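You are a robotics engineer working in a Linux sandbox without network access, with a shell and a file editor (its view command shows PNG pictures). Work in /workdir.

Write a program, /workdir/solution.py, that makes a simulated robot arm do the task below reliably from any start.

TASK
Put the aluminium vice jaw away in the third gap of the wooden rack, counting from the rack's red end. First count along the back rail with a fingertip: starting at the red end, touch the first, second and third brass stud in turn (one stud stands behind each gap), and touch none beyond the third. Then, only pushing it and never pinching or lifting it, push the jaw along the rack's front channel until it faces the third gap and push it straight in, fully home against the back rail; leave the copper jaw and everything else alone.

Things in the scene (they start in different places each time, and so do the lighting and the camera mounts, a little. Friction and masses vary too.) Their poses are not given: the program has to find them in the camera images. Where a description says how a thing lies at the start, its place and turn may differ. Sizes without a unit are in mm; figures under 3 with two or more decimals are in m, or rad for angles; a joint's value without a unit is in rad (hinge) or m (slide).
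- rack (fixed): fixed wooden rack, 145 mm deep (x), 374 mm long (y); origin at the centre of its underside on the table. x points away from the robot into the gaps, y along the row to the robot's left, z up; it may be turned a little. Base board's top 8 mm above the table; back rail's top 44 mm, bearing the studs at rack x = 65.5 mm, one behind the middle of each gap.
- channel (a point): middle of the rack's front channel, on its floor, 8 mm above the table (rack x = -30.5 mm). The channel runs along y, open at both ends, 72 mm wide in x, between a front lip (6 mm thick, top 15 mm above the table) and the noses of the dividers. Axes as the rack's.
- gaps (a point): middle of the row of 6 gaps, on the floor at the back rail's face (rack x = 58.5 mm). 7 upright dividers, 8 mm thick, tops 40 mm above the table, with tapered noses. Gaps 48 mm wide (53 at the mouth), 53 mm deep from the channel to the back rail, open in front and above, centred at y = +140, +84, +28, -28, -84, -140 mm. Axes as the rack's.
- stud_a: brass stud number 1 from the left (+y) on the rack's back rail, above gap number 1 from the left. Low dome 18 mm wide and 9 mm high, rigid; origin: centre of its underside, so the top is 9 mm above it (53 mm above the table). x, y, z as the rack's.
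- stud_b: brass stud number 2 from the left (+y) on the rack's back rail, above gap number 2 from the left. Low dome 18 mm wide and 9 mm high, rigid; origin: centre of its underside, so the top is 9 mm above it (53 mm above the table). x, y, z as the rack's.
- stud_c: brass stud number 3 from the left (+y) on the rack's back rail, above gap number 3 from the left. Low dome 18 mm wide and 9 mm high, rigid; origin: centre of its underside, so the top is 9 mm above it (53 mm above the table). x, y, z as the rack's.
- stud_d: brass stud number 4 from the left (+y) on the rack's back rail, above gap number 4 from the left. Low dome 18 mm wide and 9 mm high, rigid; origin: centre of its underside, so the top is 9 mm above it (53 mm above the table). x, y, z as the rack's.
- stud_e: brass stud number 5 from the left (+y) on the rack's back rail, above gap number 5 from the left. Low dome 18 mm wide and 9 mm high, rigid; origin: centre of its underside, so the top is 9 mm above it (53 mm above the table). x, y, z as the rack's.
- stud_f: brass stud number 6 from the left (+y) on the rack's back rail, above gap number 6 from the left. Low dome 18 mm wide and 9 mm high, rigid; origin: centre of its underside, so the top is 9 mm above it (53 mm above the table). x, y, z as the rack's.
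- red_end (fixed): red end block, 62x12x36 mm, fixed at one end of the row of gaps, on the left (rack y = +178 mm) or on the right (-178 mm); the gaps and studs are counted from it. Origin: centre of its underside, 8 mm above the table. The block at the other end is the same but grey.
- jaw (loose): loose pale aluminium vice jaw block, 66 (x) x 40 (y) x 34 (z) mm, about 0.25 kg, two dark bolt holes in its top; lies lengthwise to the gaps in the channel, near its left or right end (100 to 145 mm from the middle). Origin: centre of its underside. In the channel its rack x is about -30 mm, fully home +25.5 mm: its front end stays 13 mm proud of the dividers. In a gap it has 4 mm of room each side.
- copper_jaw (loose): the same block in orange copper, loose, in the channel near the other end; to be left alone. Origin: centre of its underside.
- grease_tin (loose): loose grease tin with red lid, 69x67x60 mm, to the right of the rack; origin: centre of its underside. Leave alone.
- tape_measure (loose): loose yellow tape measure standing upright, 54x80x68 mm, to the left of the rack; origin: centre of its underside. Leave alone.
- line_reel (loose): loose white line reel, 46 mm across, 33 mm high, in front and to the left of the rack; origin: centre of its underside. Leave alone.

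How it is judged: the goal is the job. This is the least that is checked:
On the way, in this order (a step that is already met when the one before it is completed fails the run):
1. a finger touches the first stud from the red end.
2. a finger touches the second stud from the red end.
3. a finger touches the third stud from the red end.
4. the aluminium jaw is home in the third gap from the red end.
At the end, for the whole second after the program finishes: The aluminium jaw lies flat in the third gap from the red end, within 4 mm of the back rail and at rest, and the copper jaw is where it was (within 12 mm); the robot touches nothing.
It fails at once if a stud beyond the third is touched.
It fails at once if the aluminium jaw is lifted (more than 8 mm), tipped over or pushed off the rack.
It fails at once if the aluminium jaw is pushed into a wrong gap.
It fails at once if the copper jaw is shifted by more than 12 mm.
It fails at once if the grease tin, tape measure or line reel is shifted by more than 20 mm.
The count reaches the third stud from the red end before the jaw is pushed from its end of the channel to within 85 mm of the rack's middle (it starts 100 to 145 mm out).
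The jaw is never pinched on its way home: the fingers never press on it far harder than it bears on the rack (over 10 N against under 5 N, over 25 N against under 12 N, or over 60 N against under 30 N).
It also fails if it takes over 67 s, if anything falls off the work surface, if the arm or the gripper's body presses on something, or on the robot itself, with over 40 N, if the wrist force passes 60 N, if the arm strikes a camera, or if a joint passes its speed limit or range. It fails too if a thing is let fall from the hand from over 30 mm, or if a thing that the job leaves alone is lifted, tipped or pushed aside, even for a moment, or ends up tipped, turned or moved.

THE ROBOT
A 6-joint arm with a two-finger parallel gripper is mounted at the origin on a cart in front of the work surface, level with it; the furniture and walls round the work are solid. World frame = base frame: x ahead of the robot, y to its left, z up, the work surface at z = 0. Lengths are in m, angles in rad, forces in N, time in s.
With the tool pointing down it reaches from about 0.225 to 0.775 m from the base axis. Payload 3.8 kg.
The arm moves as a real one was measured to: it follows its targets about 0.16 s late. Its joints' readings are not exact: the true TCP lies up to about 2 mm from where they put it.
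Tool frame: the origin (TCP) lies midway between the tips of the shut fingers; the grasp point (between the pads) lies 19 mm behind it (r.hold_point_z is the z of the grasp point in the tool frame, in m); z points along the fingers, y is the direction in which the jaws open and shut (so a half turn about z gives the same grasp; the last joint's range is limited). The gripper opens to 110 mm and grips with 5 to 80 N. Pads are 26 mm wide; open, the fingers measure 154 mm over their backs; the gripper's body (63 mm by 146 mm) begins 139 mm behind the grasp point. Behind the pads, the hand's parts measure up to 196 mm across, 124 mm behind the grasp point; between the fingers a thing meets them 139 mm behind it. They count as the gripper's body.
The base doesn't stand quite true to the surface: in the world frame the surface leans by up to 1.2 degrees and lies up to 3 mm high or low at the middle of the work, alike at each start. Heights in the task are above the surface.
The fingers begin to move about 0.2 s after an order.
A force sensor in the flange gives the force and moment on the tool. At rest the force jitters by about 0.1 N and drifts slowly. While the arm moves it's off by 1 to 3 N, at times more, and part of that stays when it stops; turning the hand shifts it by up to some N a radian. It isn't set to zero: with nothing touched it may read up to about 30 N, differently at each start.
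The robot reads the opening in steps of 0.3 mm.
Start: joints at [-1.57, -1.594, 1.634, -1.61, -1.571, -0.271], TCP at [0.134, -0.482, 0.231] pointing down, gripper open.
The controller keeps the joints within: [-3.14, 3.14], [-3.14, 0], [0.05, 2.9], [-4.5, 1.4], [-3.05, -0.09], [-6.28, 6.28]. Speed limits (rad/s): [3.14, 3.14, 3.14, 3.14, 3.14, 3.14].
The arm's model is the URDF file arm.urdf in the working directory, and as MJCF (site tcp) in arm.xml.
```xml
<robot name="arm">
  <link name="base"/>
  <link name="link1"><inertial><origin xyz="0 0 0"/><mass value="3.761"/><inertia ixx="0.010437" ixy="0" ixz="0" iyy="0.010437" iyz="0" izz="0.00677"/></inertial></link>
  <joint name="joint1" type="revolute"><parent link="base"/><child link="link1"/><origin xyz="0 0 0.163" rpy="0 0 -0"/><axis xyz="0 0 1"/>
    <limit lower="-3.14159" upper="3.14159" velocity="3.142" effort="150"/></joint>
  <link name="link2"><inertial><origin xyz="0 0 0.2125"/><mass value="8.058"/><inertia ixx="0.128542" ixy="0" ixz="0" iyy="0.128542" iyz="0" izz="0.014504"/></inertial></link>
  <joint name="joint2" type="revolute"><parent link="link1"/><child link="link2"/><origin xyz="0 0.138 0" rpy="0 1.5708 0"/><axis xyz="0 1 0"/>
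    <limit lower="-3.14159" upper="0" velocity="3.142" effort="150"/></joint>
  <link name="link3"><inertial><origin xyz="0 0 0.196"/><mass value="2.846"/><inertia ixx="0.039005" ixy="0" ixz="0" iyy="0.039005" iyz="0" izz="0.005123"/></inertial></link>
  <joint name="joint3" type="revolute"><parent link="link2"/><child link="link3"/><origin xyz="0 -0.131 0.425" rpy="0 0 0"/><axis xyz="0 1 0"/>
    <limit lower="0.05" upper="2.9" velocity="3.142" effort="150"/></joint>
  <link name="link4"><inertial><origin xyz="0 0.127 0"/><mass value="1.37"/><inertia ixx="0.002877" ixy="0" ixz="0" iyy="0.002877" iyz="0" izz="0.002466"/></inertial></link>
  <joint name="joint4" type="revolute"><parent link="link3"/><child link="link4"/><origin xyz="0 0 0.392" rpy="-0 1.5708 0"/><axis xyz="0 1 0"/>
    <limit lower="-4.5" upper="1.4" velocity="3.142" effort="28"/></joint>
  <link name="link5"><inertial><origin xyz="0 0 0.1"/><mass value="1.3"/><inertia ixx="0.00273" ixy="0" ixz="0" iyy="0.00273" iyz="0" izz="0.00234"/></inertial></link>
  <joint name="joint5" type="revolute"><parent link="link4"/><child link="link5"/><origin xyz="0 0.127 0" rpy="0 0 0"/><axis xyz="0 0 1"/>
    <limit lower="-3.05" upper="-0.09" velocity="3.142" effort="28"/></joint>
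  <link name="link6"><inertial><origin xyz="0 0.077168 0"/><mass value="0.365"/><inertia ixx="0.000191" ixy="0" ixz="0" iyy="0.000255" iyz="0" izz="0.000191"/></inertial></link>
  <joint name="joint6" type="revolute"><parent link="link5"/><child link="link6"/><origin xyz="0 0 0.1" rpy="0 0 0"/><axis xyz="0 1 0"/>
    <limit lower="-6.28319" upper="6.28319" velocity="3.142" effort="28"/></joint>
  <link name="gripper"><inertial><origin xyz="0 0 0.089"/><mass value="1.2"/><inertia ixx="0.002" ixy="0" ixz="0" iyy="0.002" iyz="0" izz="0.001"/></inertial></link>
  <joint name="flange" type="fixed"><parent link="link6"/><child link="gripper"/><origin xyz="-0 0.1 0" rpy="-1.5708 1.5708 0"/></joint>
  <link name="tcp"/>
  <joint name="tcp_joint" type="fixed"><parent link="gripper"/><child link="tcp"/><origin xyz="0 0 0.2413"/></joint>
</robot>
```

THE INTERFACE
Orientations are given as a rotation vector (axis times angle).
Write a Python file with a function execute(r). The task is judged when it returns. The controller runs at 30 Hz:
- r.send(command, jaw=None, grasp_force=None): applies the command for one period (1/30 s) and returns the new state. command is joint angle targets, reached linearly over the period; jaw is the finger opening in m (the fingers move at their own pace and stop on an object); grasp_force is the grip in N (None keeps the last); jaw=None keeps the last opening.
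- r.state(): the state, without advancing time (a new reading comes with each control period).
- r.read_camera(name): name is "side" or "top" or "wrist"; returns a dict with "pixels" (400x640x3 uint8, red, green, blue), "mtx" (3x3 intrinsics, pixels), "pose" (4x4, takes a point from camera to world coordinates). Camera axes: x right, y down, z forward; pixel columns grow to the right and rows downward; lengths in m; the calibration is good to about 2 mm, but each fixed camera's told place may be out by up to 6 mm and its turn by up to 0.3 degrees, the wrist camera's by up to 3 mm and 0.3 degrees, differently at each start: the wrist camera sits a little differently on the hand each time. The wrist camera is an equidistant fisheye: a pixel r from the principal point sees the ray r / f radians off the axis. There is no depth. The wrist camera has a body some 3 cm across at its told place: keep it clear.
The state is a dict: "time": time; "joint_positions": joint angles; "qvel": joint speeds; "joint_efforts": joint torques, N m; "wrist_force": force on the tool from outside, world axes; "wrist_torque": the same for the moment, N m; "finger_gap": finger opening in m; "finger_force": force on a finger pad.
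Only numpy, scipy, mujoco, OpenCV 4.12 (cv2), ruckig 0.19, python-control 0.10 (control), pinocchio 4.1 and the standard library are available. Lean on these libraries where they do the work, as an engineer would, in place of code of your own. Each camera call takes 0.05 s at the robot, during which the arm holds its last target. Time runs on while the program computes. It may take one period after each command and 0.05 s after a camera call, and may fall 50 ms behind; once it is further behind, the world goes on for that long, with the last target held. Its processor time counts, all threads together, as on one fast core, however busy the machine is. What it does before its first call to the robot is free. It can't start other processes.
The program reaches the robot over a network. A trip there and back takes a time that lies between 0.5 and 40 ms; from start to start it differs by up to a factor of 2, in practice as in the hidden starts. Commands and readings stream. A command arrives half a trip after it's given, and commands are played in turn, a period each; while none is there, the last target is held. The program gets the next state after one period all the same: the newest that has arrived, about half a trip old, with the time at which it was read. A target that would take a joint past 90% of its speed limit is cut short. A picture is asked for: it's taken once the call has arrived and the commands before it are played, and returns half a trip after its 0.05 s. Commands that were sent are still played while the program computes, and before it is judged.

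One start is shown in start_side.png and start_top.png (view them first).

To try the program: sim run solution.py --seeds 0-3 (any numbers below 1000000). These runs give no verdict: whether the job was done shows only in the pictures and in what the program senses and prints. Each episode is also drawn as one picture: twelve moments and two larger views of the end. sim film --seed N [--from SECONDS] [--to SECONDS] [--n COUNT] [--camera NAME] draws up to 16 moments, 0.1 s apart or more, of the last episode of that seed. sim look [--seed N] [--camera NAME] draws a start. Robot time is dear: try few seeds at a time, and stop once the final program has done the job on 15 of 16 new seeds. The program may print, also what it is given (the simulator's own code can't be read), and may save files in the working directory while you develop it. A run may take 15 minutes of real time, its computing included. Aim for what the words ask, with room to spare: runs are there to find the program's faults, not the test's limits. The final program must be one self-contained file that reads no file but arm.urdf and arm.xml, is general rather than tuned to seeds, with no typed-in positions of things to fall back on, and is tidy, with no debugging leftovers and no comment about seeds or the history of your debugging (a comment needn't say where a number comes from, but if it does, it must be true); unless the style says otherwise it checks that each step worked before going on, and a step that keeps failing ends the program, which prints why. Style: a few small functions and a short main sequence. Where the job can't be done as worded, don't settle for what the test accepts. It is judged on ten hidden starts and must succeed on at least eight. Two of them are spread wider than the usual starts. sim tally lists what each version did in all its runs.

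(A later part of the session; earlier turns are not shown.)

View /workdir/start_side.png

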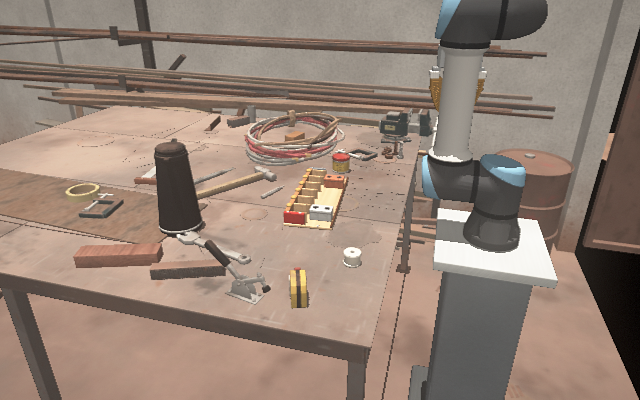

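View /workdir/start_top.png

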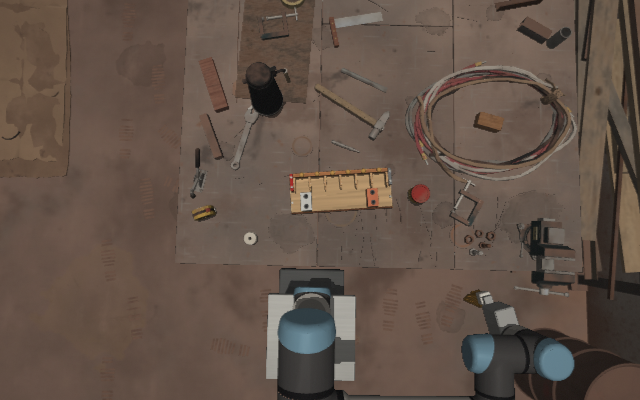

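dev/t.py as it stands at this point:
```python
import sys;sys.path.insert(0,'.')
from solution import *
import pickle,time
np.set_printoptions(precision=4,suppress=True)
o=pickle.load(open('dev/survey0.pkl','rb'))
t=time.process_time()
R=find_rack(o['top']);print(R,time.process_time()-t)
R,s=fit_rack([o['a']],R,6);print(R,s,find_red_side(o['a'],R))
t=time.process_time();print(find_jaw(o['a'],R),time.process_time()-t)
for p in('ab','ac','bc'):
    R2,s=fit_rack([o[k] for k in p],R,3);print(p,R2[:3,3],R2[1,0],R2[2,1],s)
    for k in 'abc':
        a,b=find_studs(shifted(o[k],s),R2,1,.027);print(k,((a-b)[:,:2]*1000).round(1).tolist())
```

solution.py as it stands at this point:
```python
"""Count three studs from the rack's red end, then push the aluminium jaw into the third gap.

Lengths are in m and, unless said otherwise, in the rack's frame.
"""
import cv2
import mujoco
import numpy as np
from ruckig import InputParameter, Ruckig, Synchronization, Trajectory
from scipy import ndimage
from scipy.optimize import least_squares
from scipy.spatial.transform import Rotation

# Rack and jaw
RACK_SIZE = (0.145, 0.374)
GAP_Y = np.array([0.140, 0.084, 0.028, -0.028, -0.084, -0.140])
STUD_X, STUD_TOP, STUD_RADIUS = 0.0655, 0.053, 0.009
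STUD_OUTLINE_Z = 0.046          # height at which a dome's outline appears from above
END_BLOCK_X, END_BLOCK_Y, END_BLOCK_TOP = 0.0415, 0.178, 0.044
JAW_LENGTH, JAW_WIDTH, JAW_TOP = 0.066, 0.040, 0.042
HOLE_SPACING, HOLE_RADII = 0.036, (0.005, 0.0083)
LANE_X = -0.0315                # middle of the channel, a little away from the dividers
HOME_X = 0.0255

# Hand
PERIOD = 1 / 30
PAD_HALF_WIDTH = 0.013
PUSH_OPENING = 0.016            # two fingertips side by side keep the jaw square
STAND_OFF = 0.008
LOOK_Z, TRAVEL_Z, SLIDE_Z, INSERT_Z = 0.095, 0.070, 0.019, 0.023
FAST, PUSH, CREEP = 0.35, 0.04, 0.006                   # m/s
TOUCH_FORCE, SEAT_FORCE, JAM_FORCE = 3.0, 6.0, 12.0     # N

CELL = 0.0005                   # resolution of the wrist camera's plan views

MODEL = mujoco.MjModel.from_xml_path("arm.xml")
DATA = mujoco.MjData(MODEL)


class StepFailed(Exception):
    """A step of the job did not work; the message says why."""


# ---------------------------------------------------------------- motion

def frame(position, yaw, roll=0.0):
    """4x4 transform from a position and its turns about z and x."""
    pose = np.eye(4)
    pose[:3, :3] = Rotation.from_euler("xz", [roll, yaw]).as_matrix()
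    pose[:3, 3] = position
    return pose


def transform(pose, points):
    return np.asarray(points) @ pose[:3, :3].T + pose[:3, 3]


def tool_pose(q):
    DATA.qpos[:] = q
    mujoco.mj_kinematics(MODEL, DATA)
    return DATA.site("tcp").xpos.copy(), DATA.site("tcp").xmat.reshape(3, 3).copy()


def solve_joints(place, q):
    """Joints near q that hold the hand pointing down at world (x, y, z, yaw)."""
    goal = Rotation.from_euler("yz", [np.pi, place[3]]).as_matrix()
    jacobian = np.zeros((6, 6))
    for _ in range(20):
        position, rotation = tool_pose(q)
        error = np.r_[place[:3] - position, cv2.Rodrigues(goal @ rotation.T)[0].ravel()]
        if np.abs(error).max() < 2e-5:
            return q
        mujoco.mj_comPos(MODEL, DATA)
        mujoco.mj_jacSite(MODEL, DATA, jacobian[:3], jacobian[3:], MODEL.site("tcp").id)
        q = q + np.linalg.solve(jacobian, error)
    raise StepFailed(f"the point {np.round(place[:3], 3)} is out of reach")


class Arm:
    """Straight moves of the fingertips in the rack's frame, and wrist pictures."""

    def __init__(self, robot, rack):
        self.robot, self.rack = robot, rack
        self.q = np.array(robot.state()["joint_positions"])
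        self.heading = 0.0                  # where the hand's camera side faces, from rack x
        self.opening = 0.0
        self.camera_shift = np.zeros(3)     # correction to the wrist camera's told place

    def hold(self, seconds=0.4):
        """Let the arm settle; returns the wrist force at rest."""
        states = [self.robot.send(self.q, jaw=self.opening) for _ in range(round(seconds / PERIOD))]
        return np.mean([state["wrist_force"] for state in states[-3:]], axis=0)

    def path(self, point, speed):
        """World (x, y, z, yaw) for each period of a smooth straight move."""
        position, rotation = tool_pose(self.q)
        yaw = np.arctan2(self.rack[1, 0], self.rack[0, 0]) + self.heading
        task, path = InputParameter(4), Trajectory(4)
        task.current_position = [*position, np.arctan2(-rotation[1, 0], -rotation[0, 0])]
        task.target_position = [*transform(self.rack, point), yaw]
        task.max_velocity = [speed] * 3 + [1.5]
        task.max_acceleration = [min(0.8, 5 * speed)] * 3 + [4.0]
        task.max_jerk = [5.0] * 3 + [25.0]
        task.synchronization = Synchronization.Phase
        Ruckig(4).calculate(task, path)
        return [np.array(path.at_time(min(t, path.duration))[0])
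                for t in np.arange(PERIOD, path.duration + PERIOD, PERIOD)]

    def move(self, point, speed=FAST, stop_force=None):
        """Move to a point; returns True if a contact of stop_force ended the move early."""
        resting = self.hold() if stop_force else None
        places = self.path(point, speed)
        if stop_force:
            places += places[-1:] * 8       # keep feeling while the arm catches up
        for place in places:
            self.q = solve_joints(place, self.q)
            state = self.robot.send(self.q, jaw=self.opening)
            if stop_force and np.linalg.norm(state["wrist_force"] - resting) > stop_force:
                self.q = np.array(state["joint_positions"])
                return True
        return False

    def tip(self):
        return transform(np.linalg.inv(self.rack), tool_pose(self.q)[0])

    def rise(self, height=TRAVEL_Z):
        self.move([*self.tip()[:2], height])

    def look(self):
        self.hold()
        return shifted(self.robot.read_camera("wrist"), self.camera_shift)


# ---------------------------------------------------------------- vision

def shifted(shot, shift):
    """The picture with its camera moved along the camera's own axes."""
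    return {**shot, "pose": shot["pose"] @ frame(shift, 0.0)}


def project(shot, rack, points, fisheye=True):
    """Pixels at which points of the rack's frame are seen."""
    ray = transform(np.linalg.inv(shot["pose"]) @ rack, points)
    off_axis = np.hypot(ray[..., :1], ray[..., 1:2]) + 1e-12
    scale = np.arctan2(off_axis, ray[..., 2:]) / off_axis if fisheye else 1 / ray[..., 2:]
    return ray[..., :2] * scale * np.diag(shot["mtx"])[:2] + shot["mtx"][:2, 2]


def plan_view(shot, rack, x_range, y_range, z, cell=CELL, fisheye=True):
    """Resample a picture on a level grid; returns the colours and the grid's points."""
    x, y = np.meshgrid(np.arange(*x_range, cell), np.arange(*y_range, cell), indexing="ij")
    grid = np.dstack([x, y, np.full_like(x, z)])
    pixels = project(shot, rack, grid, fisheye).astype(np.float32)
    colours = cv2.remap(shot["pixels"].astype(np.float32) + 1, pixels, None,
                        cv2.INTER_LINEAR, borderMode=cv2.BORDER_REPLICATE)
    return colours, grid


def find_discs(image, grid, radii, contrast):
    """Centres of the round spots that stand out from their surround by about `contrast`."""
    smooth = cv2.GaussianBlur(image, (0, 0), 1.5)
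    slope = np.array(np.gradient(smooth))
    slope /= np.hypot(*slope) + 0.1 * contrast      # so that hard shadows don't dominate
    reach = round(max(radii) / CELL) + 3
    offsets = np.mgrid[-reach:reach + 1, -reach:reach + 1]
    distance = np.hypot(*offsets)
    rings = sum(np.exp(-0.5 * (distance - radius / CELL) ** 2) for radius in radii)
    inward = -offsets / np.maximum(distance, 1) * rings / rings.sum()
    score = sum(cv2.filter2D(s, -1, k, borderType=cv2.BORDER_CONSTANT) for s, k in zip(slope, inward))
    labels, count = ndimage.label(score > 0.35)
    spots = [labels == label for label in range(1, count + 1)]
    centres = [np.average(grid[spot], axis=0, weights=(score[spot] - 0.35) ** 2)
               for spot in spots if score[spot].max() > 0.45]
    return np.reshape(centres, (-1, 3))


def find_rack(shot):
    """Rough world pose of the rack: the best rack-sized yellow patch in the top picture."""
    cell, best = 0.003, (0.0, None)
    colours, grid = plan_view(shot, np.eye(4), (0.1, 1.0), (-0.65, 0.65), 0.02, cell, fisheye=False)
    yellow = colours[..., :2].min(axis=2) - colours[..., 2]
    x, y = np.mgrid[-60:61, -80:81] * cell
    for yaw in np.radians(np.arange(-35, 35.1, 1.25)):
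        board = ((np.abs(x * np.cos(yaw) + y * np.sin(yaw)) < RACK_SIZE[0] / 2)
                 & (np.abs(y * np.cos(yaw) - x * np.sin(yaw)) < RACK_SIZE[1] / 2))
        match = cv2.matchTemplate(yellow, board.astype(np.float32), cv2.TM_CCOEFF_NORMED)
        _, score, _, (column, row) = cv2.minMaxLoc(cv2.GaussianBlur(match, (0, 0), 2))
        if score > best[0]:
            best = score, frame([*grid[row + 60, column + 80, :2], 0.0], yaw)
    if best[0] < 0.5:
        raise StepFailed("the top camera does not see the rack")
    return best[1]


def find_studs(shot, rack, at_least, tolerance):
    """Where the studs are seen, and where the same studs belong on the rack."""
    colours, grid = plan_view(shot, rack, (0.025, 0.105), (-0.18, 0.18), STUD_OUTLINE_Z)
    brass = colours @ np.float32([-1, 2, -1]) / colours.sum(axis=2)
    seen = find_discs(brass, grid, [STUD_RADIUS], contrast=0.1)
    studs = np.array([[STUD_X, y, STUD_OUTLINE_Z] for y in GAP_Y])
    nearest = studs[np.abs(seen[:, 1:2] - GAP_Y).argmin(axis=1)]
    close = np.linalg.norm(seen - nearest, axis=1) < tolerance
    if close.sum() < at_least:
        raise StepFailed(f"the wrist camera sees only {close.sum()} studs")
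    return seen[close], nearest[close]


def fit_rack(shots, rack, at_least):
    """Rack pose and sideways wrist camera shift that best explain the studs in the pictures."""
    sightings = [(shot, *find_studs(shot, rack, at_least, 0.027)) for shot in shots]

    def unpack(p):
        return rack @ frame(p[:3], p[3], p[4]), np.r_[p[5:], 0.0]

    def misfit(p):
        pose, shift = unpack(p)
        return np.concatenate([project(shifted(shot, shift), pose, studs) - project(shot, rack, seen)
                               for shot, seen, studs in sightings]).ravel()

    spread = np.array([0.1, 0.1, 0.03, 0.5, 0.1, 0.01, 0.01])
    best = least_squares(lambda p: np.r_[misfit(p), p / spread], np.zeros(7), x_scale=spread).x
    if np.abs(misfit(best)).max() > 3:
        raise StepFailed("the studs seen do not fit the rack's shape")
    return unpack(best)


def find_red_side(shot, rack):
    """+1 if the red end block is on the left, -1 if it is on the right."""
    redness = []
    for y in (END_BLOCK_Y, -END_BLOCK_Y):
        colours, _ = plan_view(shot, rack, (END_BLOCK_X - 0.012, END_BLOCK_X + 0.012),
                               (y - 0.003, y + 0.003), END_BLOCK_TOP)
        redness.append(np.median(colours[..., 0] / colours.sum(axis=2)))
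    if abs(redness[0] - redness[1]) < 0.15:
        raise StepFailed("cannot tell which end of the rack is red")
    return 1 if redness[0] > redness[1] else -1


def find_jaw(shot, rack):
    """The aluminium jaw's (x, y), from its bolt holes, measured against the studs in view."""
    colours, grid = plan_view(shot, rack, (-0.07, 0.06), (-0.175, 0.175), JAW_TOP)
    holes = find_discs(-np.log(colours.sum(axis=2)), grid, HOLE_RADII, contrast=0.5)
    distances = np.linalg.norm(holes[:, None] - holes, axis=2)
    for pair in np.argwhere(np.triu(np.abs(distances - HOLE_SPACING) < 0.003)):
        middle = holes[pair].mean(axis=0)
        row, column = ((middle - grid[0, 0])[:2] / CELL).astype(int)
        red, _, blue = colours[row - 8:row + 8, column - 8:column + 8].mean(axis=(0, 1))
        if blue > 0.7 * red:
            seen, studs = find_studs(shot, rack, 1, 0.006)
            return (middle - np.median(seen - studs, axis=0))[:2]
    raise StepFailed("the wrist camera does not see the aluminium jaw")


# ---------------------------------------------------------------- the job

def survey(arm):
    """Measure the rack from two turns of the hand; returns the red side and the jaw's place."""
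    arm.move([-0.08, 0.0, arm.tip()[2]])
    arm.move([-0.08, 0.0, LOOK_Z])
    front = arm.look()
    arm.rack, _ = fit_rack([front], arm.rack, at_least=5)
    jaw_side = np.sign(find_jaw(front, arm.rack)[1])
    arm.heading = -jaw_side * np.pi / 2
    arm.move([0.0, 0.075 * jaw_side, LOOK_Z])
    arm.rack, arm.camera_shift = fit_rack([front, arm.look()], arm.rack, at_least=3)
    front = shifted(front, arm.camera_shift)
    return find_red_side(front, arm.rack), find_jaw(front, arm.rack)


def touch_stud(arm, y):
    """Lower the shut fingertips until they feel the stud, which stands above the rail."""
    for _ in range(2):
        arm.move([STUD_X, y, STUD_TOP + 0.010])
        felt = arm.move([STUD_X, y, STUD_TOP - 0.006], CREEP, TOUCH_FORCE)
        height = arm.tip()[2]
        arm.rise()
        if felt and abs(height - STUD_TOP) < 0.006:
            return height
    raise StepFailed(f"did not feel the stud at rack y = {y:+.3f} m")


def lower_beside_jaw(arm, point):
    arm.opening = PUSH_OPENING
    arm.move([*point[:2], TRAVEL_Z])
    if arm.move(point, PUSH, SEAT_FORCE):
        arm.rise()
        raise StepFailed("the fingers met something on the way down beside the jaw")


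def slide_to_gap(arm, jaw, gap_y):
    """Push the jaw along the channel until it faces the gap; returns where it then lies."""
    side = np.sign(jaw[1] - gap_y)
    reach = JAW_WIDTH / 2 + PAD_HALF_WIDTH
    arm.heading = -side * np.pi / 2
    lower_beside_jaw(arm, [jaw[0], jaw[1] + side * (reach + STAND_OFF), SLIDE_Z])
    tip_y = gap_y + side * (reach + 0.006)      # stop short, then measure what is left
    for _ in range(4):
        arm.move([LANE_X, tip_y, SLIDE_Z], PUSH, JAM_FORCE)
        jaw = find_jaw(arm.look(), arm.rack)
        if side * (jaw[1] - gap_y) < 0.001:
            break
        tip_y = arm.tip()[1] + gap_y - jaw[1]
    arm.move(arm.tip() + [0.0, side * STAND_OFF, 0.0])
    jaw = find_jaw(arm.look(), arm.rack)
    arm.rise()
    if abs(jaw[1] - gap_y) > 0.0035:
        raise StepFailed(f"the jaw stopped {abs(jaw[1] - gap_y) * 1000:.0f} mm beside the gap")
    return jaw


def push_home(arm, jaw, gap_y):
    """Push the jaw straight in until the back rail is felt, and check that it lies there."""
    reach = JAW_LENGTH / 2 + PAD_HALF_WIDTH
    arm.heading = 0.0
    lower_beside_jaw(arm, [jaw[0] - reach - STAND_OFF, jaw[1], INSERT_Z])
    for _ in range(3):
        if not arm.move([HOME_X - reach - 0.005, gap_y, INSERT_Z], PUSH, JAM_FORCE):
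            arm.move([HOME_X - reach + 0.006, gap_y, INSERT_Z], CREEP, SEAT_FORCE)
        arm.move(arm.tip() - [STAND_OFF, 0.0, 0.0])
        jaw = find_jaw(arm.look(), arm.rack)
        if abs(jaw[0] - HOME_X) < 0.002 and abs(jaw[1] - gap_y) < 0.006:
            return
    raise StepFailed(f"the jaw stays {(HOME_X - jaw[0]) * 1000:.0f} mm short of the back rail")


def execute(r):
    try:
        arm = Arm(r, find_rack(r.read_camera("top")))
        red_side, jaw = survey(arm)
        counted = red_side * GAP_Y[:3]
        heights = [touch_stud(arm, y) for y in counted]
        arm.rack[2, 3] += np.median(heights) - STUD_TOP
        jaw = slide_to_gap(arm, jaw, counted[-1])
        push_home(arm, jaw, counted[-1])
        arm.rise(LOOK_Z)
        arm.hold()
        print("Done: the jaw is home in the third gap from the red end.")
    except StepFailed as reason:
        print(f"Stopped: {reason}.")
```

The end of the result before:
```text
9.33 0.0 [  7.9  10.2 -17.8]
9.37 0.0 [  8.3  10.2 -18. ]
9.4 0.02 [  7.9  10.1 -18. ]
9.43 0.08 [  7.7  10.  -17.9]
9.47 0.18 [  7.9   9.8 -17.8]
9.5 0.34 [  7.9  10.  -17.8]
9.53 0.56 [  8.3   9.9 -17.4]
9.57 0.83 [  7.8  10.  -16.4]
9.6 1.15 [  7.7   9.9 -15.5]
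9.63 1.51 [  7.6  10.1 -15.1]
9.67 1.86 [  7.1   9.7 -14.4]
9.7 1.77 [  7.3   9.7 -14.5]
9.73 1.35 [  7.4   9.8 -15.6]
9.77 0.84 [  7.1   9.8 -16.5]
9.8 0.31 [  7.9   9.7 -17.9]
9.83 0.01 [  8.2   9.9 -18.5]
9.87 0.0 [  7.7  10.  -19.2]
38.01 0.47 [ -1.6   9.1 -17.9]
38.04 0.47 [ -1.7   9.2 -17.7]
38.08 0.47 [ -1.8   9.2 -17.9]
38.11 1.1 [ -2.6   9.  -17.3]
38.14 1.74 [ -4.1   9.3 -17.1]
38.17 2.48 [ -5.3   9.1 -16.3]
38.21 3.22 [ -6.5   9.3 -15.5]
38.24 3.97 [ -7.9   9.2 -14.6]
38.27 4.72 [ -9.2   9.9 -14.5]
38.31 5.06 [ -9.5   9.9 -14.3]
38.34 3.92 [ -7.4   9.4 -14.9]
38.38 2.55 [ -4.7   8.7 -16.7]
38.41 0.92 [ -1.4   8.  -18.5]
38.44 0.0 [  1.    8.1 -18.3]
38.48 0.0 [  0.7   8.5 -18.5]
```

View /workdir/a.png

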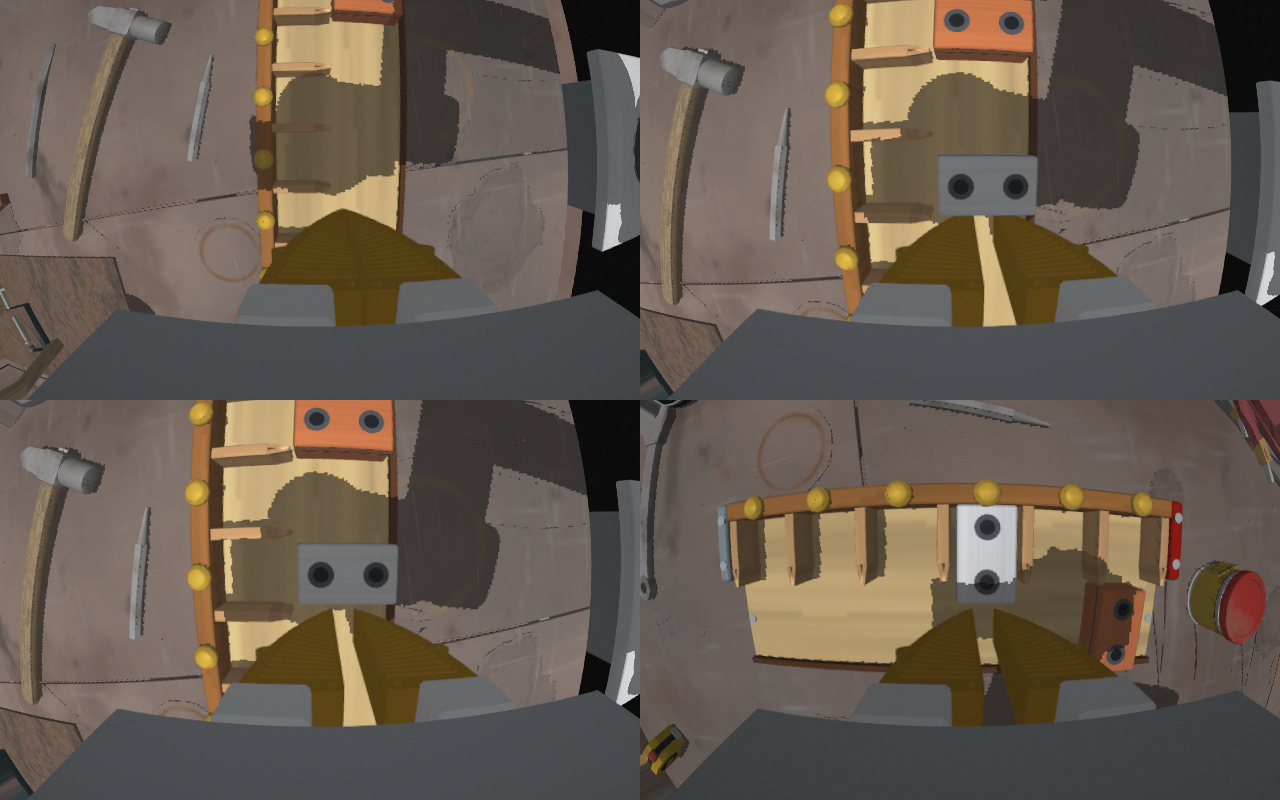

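```bash
cd /workdir; python - <<'E'
s=open('solution.py').read()
def rep(a,b):
    global s
    assert s.count(a)==1,a
    s=s.replace(a,b)
rep("""3.0, 6.0, 12.0     # N
""","""3.0, 5.0, 8.0      # N
WRIST_NOISE = 3.0                                       # N, while the arm moves
""")
rep("""told place

    def hold""","""told place
        self.tip_shift = np.zeros(3)        # where things are felt, less where they are seen

    def hold""")
rep("transform(self.rack, point), yaw]","transform(self.rack, point + self.tip_shift), yaw]")
rep("tool_pose(self.q)[0])\n","tool_pose(self.q)[0]) - self.tip_shift\n")
rep("""np.linalg.norm(state["wrist_force"] - resting) > stop_force""","contact_force(state, resting) > stop_force")
rep('''class Arm:''','''def contact_force(state, resting):
    """Load on the hand, as felt by its two pads or, beyond its noise, by the wrist."""
    return max(2 * state["finger_force"],
               np.linalg.norm(state["wrist_force"] - resting) - WRIST_NOISE)


class Arm:''')
rep("STUD_TOP - 0.006], CREEP","STUD_TOP - 0.008], CREEP")
rep("abs(height - STUD_TOP) < 0.006","abs(height - STUD_TOP) < 0.0075")
rep("feel the stud, which stands above the rail.","feel the stud; returns the height felt.")
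rep("arm.rack[2, 3] += np","arm.tip_shift[2] = np")
rep("""        jaw = find_jaw(arm.look(), arm.rack)
        if side * (jaw[1] - gap_y) < 0.001:
            break
        tip_y = arm.tip()[1] + gap_y - jaw[1]
    arm.move(arm.tip() + [0.0, side * STAND_OFF, 0.0])
    jaw = find_jaw(arm.look(), arm.rack)
""","""        reached = arm.tip()
        arm.move(reached + [0.0, side * STAND_OFF, 0.0])
        jaw = find_jaw(arm.look(), arm.rack)
        if side * (jaw[1] - gap_y) < 0.001:
            break
        tip_y = reached[1] + gap_y - jaw[1]
""")
open('solution.py','w').write(s)
E
cat > dev/sheet.py <<'E'
import sys,re;sys.path.insert(0,'.')
import pickle
src=open('solution.py').read().replace("    return np.reshape(centres","    SC.append(sorted([round(float(score[s].max()),2) for s in spots])[::-1])\n    return np.reshape(centres")
SC=[];exec(src);rows=[]
for n in re.findall(r'dev/log_\d+.pkl',open(sys.argv[1]).read()):
    L=pickle.load(open(n,'rb'));print(n)
    for c in L['shots'][1:]:
        c=shifted(c,L['shift']);SC.clear()
        try:find_jaw(c,L['rack'])
        except StepFailed:find_studs(c,L['rack'],0,.006)
        print('  ',*SC)
    S=[s['pixels'][:280,100:580,::-1] for s in L['shots']];rows.append(np.hstack([S[1],S[-2],S[-1]]))
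cv2.imwrite('m.png',np.vstack(rows))
E
cat solution.py dev/hook.py > dev/run.py; sim run dev/run.py --seeds 1-4 | tee dev/out; python dev/sheet.py dev/out
```

View /workdir/m.png

```text
seed 1: ran (40.18 s, 0.17 s of it while the program computed)
  peaks (forces smoothed over 0.04 s; joint_speed as a share of its limit): {'wrist_N': 8.51, 'joint_speed': 0.5}
  printed:
       jaw [ -30.4 -134.6]
       jaw [ -30.4 -134.6]
    t9.6 to [  65.5 -140.    45. ] HIT [  65.6 -140.    49.6]
    t13.8 to [ 65.5 -84.   45. ] HIT [ 65.7 -84.   49.8]
    t17.9 to [ 65.5 -28.   45. ] HIT [ 65.7 -28.   50. ]
    t21.7 to [ -30.4 -175.6   19. ] 
    t25.3 to [-31.5 -67.   19. ] 
       jaw [-31.2 -34.1]
    t27.4 to [-31.5 -60.9  19. ] 
       jaw [-31.2 -28. ]
    t32.7 to [-85.2 -28.   23. ] 
    t35.1 to [-25.5 -28.   23. ] 
    t36.8 to [-14.5 -28.   23. ] HIT [-19.8 -28.   22.8]
       jaw [ 25.3 -28.5]
    Done: the jaw is home in the third gap from the red end.
    dev/log_95834.pkl [547.4  38.5   3.3] 7.2 [ 1.4 -1.7  0. ]
seed 2: ran (41.3 s, 0.11 s of it while the program computed)
  peaks (forces smoothed over 0.04 s; joint_speed as a share of its limit): {'wrist_N': 7.11, 'joint_speed': 0.51}
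  printed:
       jaw [-29.9 118.4]
       jaw [-29.9 118.4]
    t10.0 to [  65.5 -140.    45. ] HIT [  65.7 -140.    50.2]
    t14.0 to [ 65.5 -84.   45. ] HIT [ 65.6 -84.   50.8]
    t17.9 to [ 65.5 -28.   45. ] HIT [ 65.7 -28.   51. ]
    t21.8 to [-29.9 159.4  19. ] 
    t26.4 to [-31.5  11.   19. ] 
       jaw [-32.9 -21.6]
    t28.6 to [-31.5   4.6  19. ] 
       jaw [-32.8 -28. ]
    t33.8 to [-86.8 -28.   23. ] 
    t36.3 to [-25.5 -28.   23. ] 
    t37.9 to [-14.5 -28.   23. ] HIT [-19.9 -28.   22.9]
       jaw [ 25.6 -28.5]
    Done: the jaw is home in the third gap from the red end.
    dev/log_84728.pkl [550.6  63.7   2.3] -7.7 [-1.8 -2.6  0. ]
seed 3: ran (39.92 s, 0.12 s of it while the program computed)
  peaks (forces smoothed over 0.04 s; joint_speed as a share of its limit): {'wrist_N': 7.39, 'joint_speed': 0.5}
  printed:
       jaw [ -29.8 -112.8]
       jaw [ -29.8 -112.8]
    t9.6 to [  65.5 -140.    45. ] HIT [  65.7 -140.    48.7]
    t13.9 to [ 65.5 -84.   45. ] HIT [ 65.7 -84.   49. ]
    t18.2 to [ 65.5 -28.   45. ] HIT [ 65.7 -28.   49. ]
    t22.0 to [ -29.8 -153.8   19. ] 
    t25.1 to [-31.5 -67.   19. ] 
       jaw [-31.1 -33.9]
    t27.2 to [-31.5 -61.1  19. ] 
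       jaw [-31.1 -28. ]
    t32.5 to [-85.1 -28.   23. ] 
    t34.9 to [-25.5 -28.   23. ] 
    t36.5 to [-14.5 -28.   23. ] HIT [-19.7 -28.   22.9]
       jaw [ 25.7 -28.6]
    Done: the jaw is home in the third gap from the red end.
    dev/log_16397.pkl [577.2  23.2   4.6] 0.9 [-0.6 -0.4  0. ]
seed 4: ran (22.12 s, 0.1 s of it while the program computed)
  peaks (forces smoothed over 0.04 s; joint_speed as a share of its limit): {'wrist_N': 12.75, 'joint_speed': 0.53}
  printed:
       jaw [-12.7 131.9]
       jaw [-12.7 131.9]
    t9.6 to [  65.5 -140.    45. ] HIT [  65.6 -140.    52. ]
    t13.4 to [ 65.5 -84.   45. ] HIT [ 65.6 -84.   52.1]
    t17.1 to [ 65.5 -28.   45. ] HIT [ 65.7 -28.   52.2]
    t20.2 to [-12.7 172.9  19. ] HIT [-12.6 172.9  41.3]
    Stopped: the fingers met something on the way down beside the jaw.
    dev/log_19362.pkl [459.5  48.3  -0.3] -7.5 [-0.7  0.1  0. ]
seed 1 drawn, picture: /workdir/pics/film_8_1.png
seed 2 drawn, picture: /workdir/pics/film_8_2.png
seed 3 drawn, picture: /workdir/pics/film_8_3.png
seed 4 drawn, picture: /workdir/pics/film_8_4.png
4 run
dev/log_95834.pkl
   [0.64, 0.64, 0.59, 0.56] [0.61, 0.61, 0.6, 0.6, 0.59, 0.59]
   [0.53, 0.48] [0.61, 0.61, 0.6, 0.6]
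   [0.64, 0.59] [0.62, 0.61, 0.61, 0.55]
   [0.64, 0.59] [0.62, 0.61, 0.61, 0.6]
   [0.65, 0.65, 0.64, 0.63] [0.61, 0.6, 0.59, 0.57, 0.57, 0.54]
dev/log_84728.pkl
   [0.65, 0.64, 0.6, 0.58] [0.69, 0.69, 0.69, 0.69, 0.68, 0.67]
   [0.45] [0.69, 0.69, 0.67, 0.66, 0.38]
   [0.72, 0.72, 0.59, 0.59] [0.7, 0.7, 0.69, 0.51]
   [0.72, 0.71, 0.59, 0.58] [0.7, 0.69, 0.69, 0.69]
   [0.73, 0.71, 0.59, 0.58] [0.69, 0.68, 0.67, 0.67, 0.66, 0.63]
dev/log_16397.pkl
   [0.69, 0.69, 0.58, 0.57, 0.39, 0.38, 0.37] [0.7, 0.7, 0.7, 0.7, 0.69, 0.68]
   [0.38, 0.37] [0.7, 0.69, 0.69, 0.65]
   [0.69, 0.61] [0.69, 0.69, 0.68, 0.57]
   [0.69, 0.61] [0.69, 0.69, 0.68, 0.67]
   [0.69, 0.63, 0.63, 0.54] [0.69, 0.69, 0.69, 0.69, 0.67, 0.65]
dev/log_19362.pkl
   [0.71, 0.69, 0.59, 0.59, 0.4, 0.4, 0.38, 0.37, 0.37] [0.73, 0.72, 0.71, 0.7, 0.7, 0.7]
   [0.37] [0.72, 0.71, 0.71, 0.68]
```

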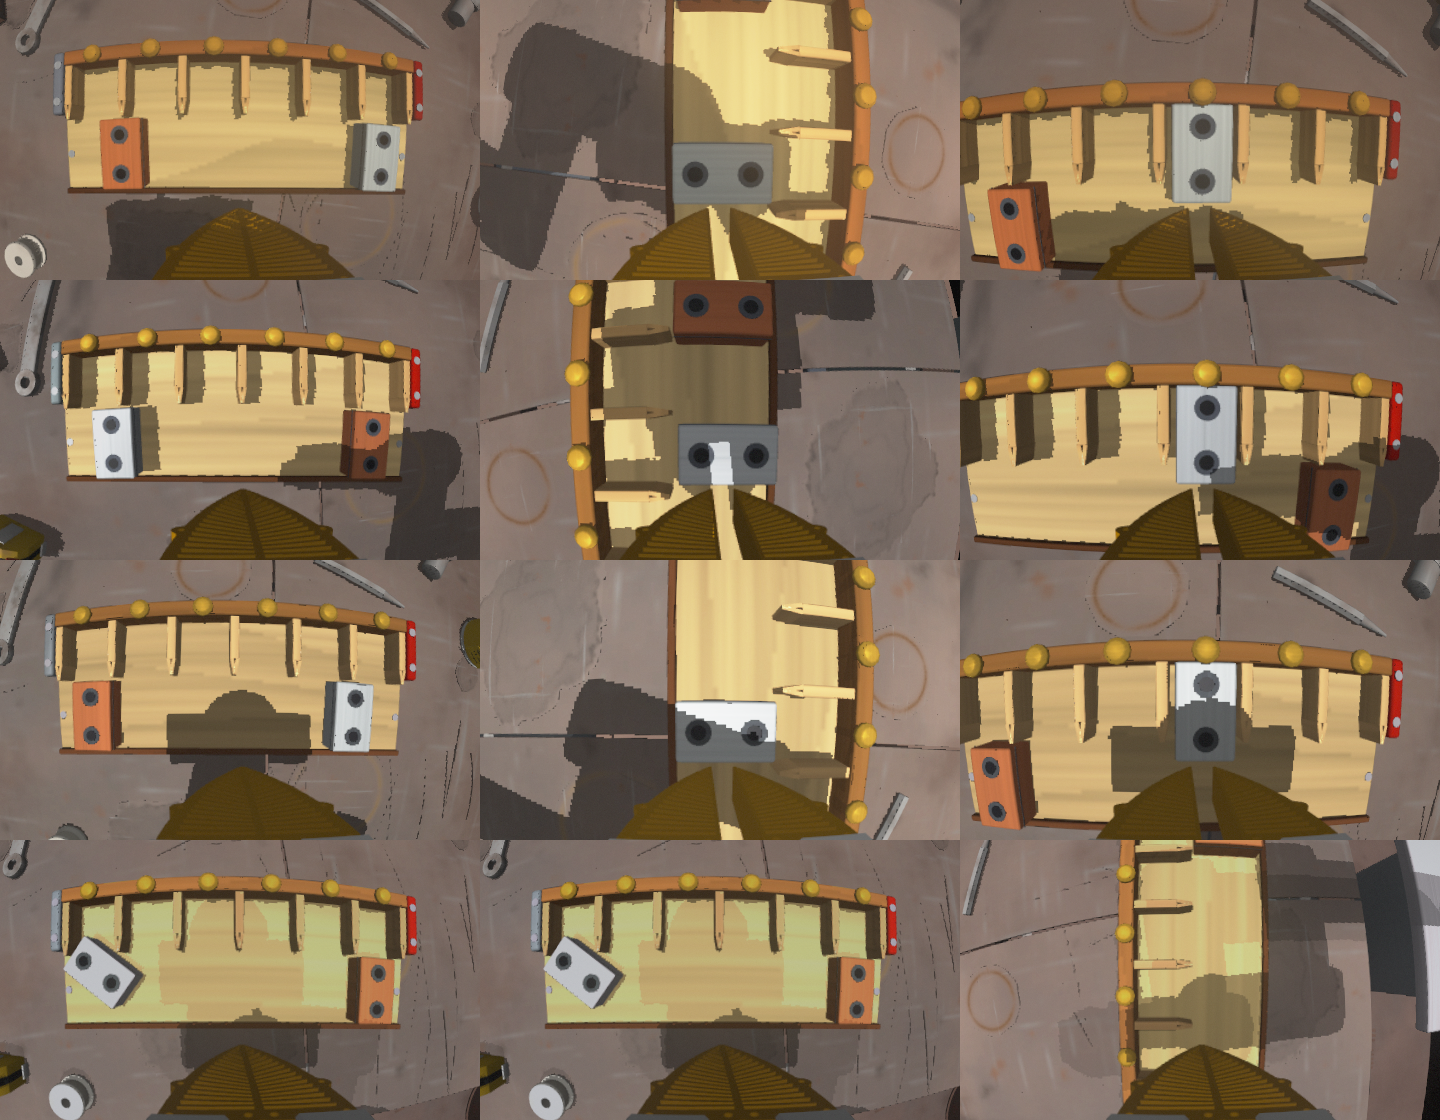

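```bash
cd /workdir; cat > dev/looks.py <<'E'
import sys,subprocess,pickle;sys.path.insert(0,'.')
from solution import *
top=pickle.load(open('dev/survey0.pkl','rb'))['top'];T=[]
for s in eval(sys.argv[1]):
    p=subprocess.run(f'sim look --seed {s} --camera top',shell=True,capture_output=True,text=True).stdout.split()[-1]
    c={**top,'pixels':cv2.imread(p)[...,::-1]}
    try:R=find_rack(c)
    except StepFailed: print('FAIL',s,p);R=frame([.55,0,0],0)
    print(s,R[:2,3].round(2),round(np.degrees(np.arcsin(R[1,0]))),end='; ')
    v=plan_view(c,R,(-.1,.1),(-.24,.24),.02,.0016,False)[0][::-1,::-1,::-1].clip(0,255).astype('u1').copy()
    cv2.putText(v,str(s),(2,12),0,.45,(255,255,255));T.append(v)
cv2.imwrite('m.png',np.vstack([np.hstack(T[i:i+5]) for i in range(0,len(T),5)]))
E
time python dev/looks.py 'range(5,45)'
```

View /workdir/m.png

```text
5 [ 0.53 -0.03] -2; 6 [0.51 0.09] -4; 7 [0.52 0.  ] -4; 8 [0.49 0.06] 6; 9 [ 0.49 -0.09] 5; 10 [0.62 0.09] -5; 11 [0.45 0.1 ] -9; 12 [0.52 0.03] -7; 13 [ 0.55 -0.06] -2; 14 [0.48 0.08] 7; 15 [ 0.5  -0.07] -7; 16 [ 0.54 -0.1 ] -2; 17 [ 0.49 -0.09] -1; 18 [ 0.46 -0.09] -6; 19 [0.56 0.07] -6; 20 [0.47 0.08] 1; 21 [0.47 0.07] -9; 22 [ 0.57 -0.13] 2; 23 [0.56 0.01] -9; 24 [ 0.49 -0.09] 0; 25 [ 0.56 -0.12] -2; 26 [0.48 0.02] 4; 27 [ 0.57 -0.04] -4; 28 [0.57 0.03] -6; 29 [ 0.5 -0.1] -4; 30 [ 0.6  -0.05] 1; 31 [ 0.52 -0.05] -1; 32 [ 0.52 -0.01] -2; 33 [0.57 0.06] -4; 34 [0.52 0.02] 4; 35 [ 0.54 -0.07] 7; 36 [ 0.45 -0.09] -1; 37 [ 0.49 -0.08] 2; 38 [ 0.55 -0.05] 2; 39 [0.56 0.07] -2; 40 [0.51 0.07] -9; 41 [ 0.52 -0.01] 6; 42 [ 0.54 -0.05] 1; 43 [ 0.57 -0.08] 7; 44 [ 0.54 -0.11] 9; 

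real	1m38.976s
user	0m7.963s
sys	0m0.482s
```

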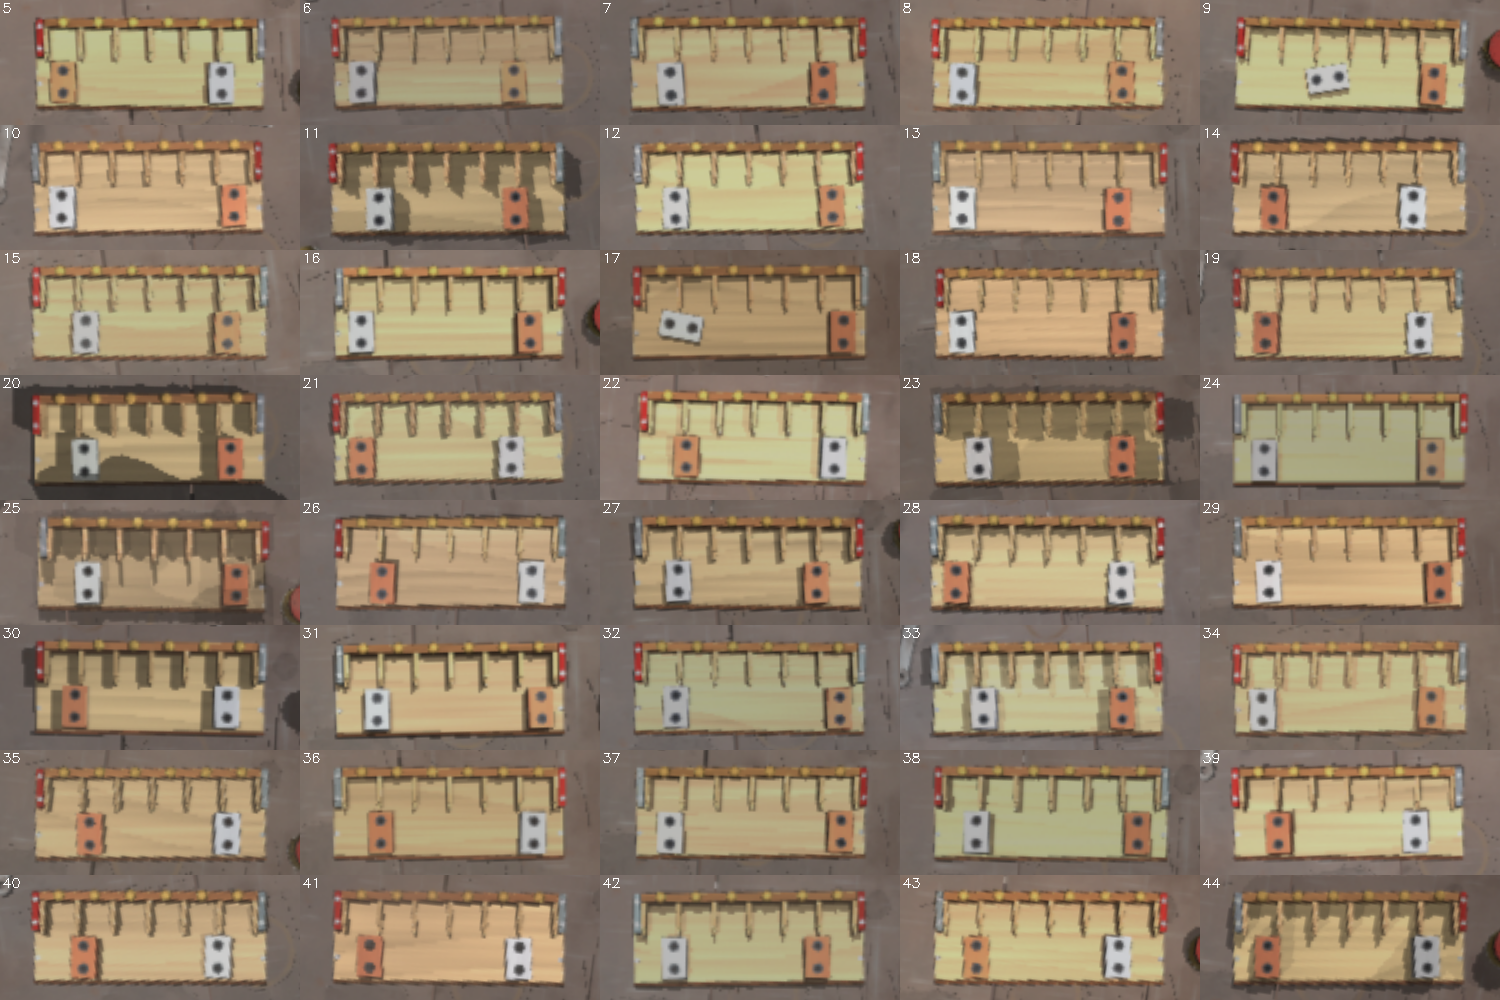

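```bash
cd /workdir; sed -i 's/\.02,\.0016/.02,.0025/; s/T\[i:i+5\]) for i in range(0,len(T),5)/T[i:i+8]) for i in range(0,len(T),8)/' dev/looks.py; python dev/looks.py 'range(45,173)' | tr ';' '\n' | awk '/FAIL/{print} {printf "%s ",$NF}'
```

View /workdir/m.png

```text
6 4 -5 5 1 7 -6 -7 6 1 -2 5 -2 -5 -1 9 5 -2 0 -4 -4 2 -4 1 5 7 1 -7 9 2 2 4 -2 5 -9 2 2 7 -2 5 0 -4 -1 2 -9 -1 -5 -1 -1 -9 -2 -1 7 -2 7 -9 1 -1 6 -6 1 -1 5 -4 -4 -1 4 -7 1 2 5 6 -4 -6 -4 2 1 -4 -6 5 -6 9 7 0 5 0 -7 5 2 6 7 -4 4 7 -9 -5 -5 7 2 -6 -6 -1 1 2 2 -2 4 -1 5 -6 1 -7 -5 0 -2 4 -2 5 7 -6 7 -5 -7 4 2 7 -2 -4
```

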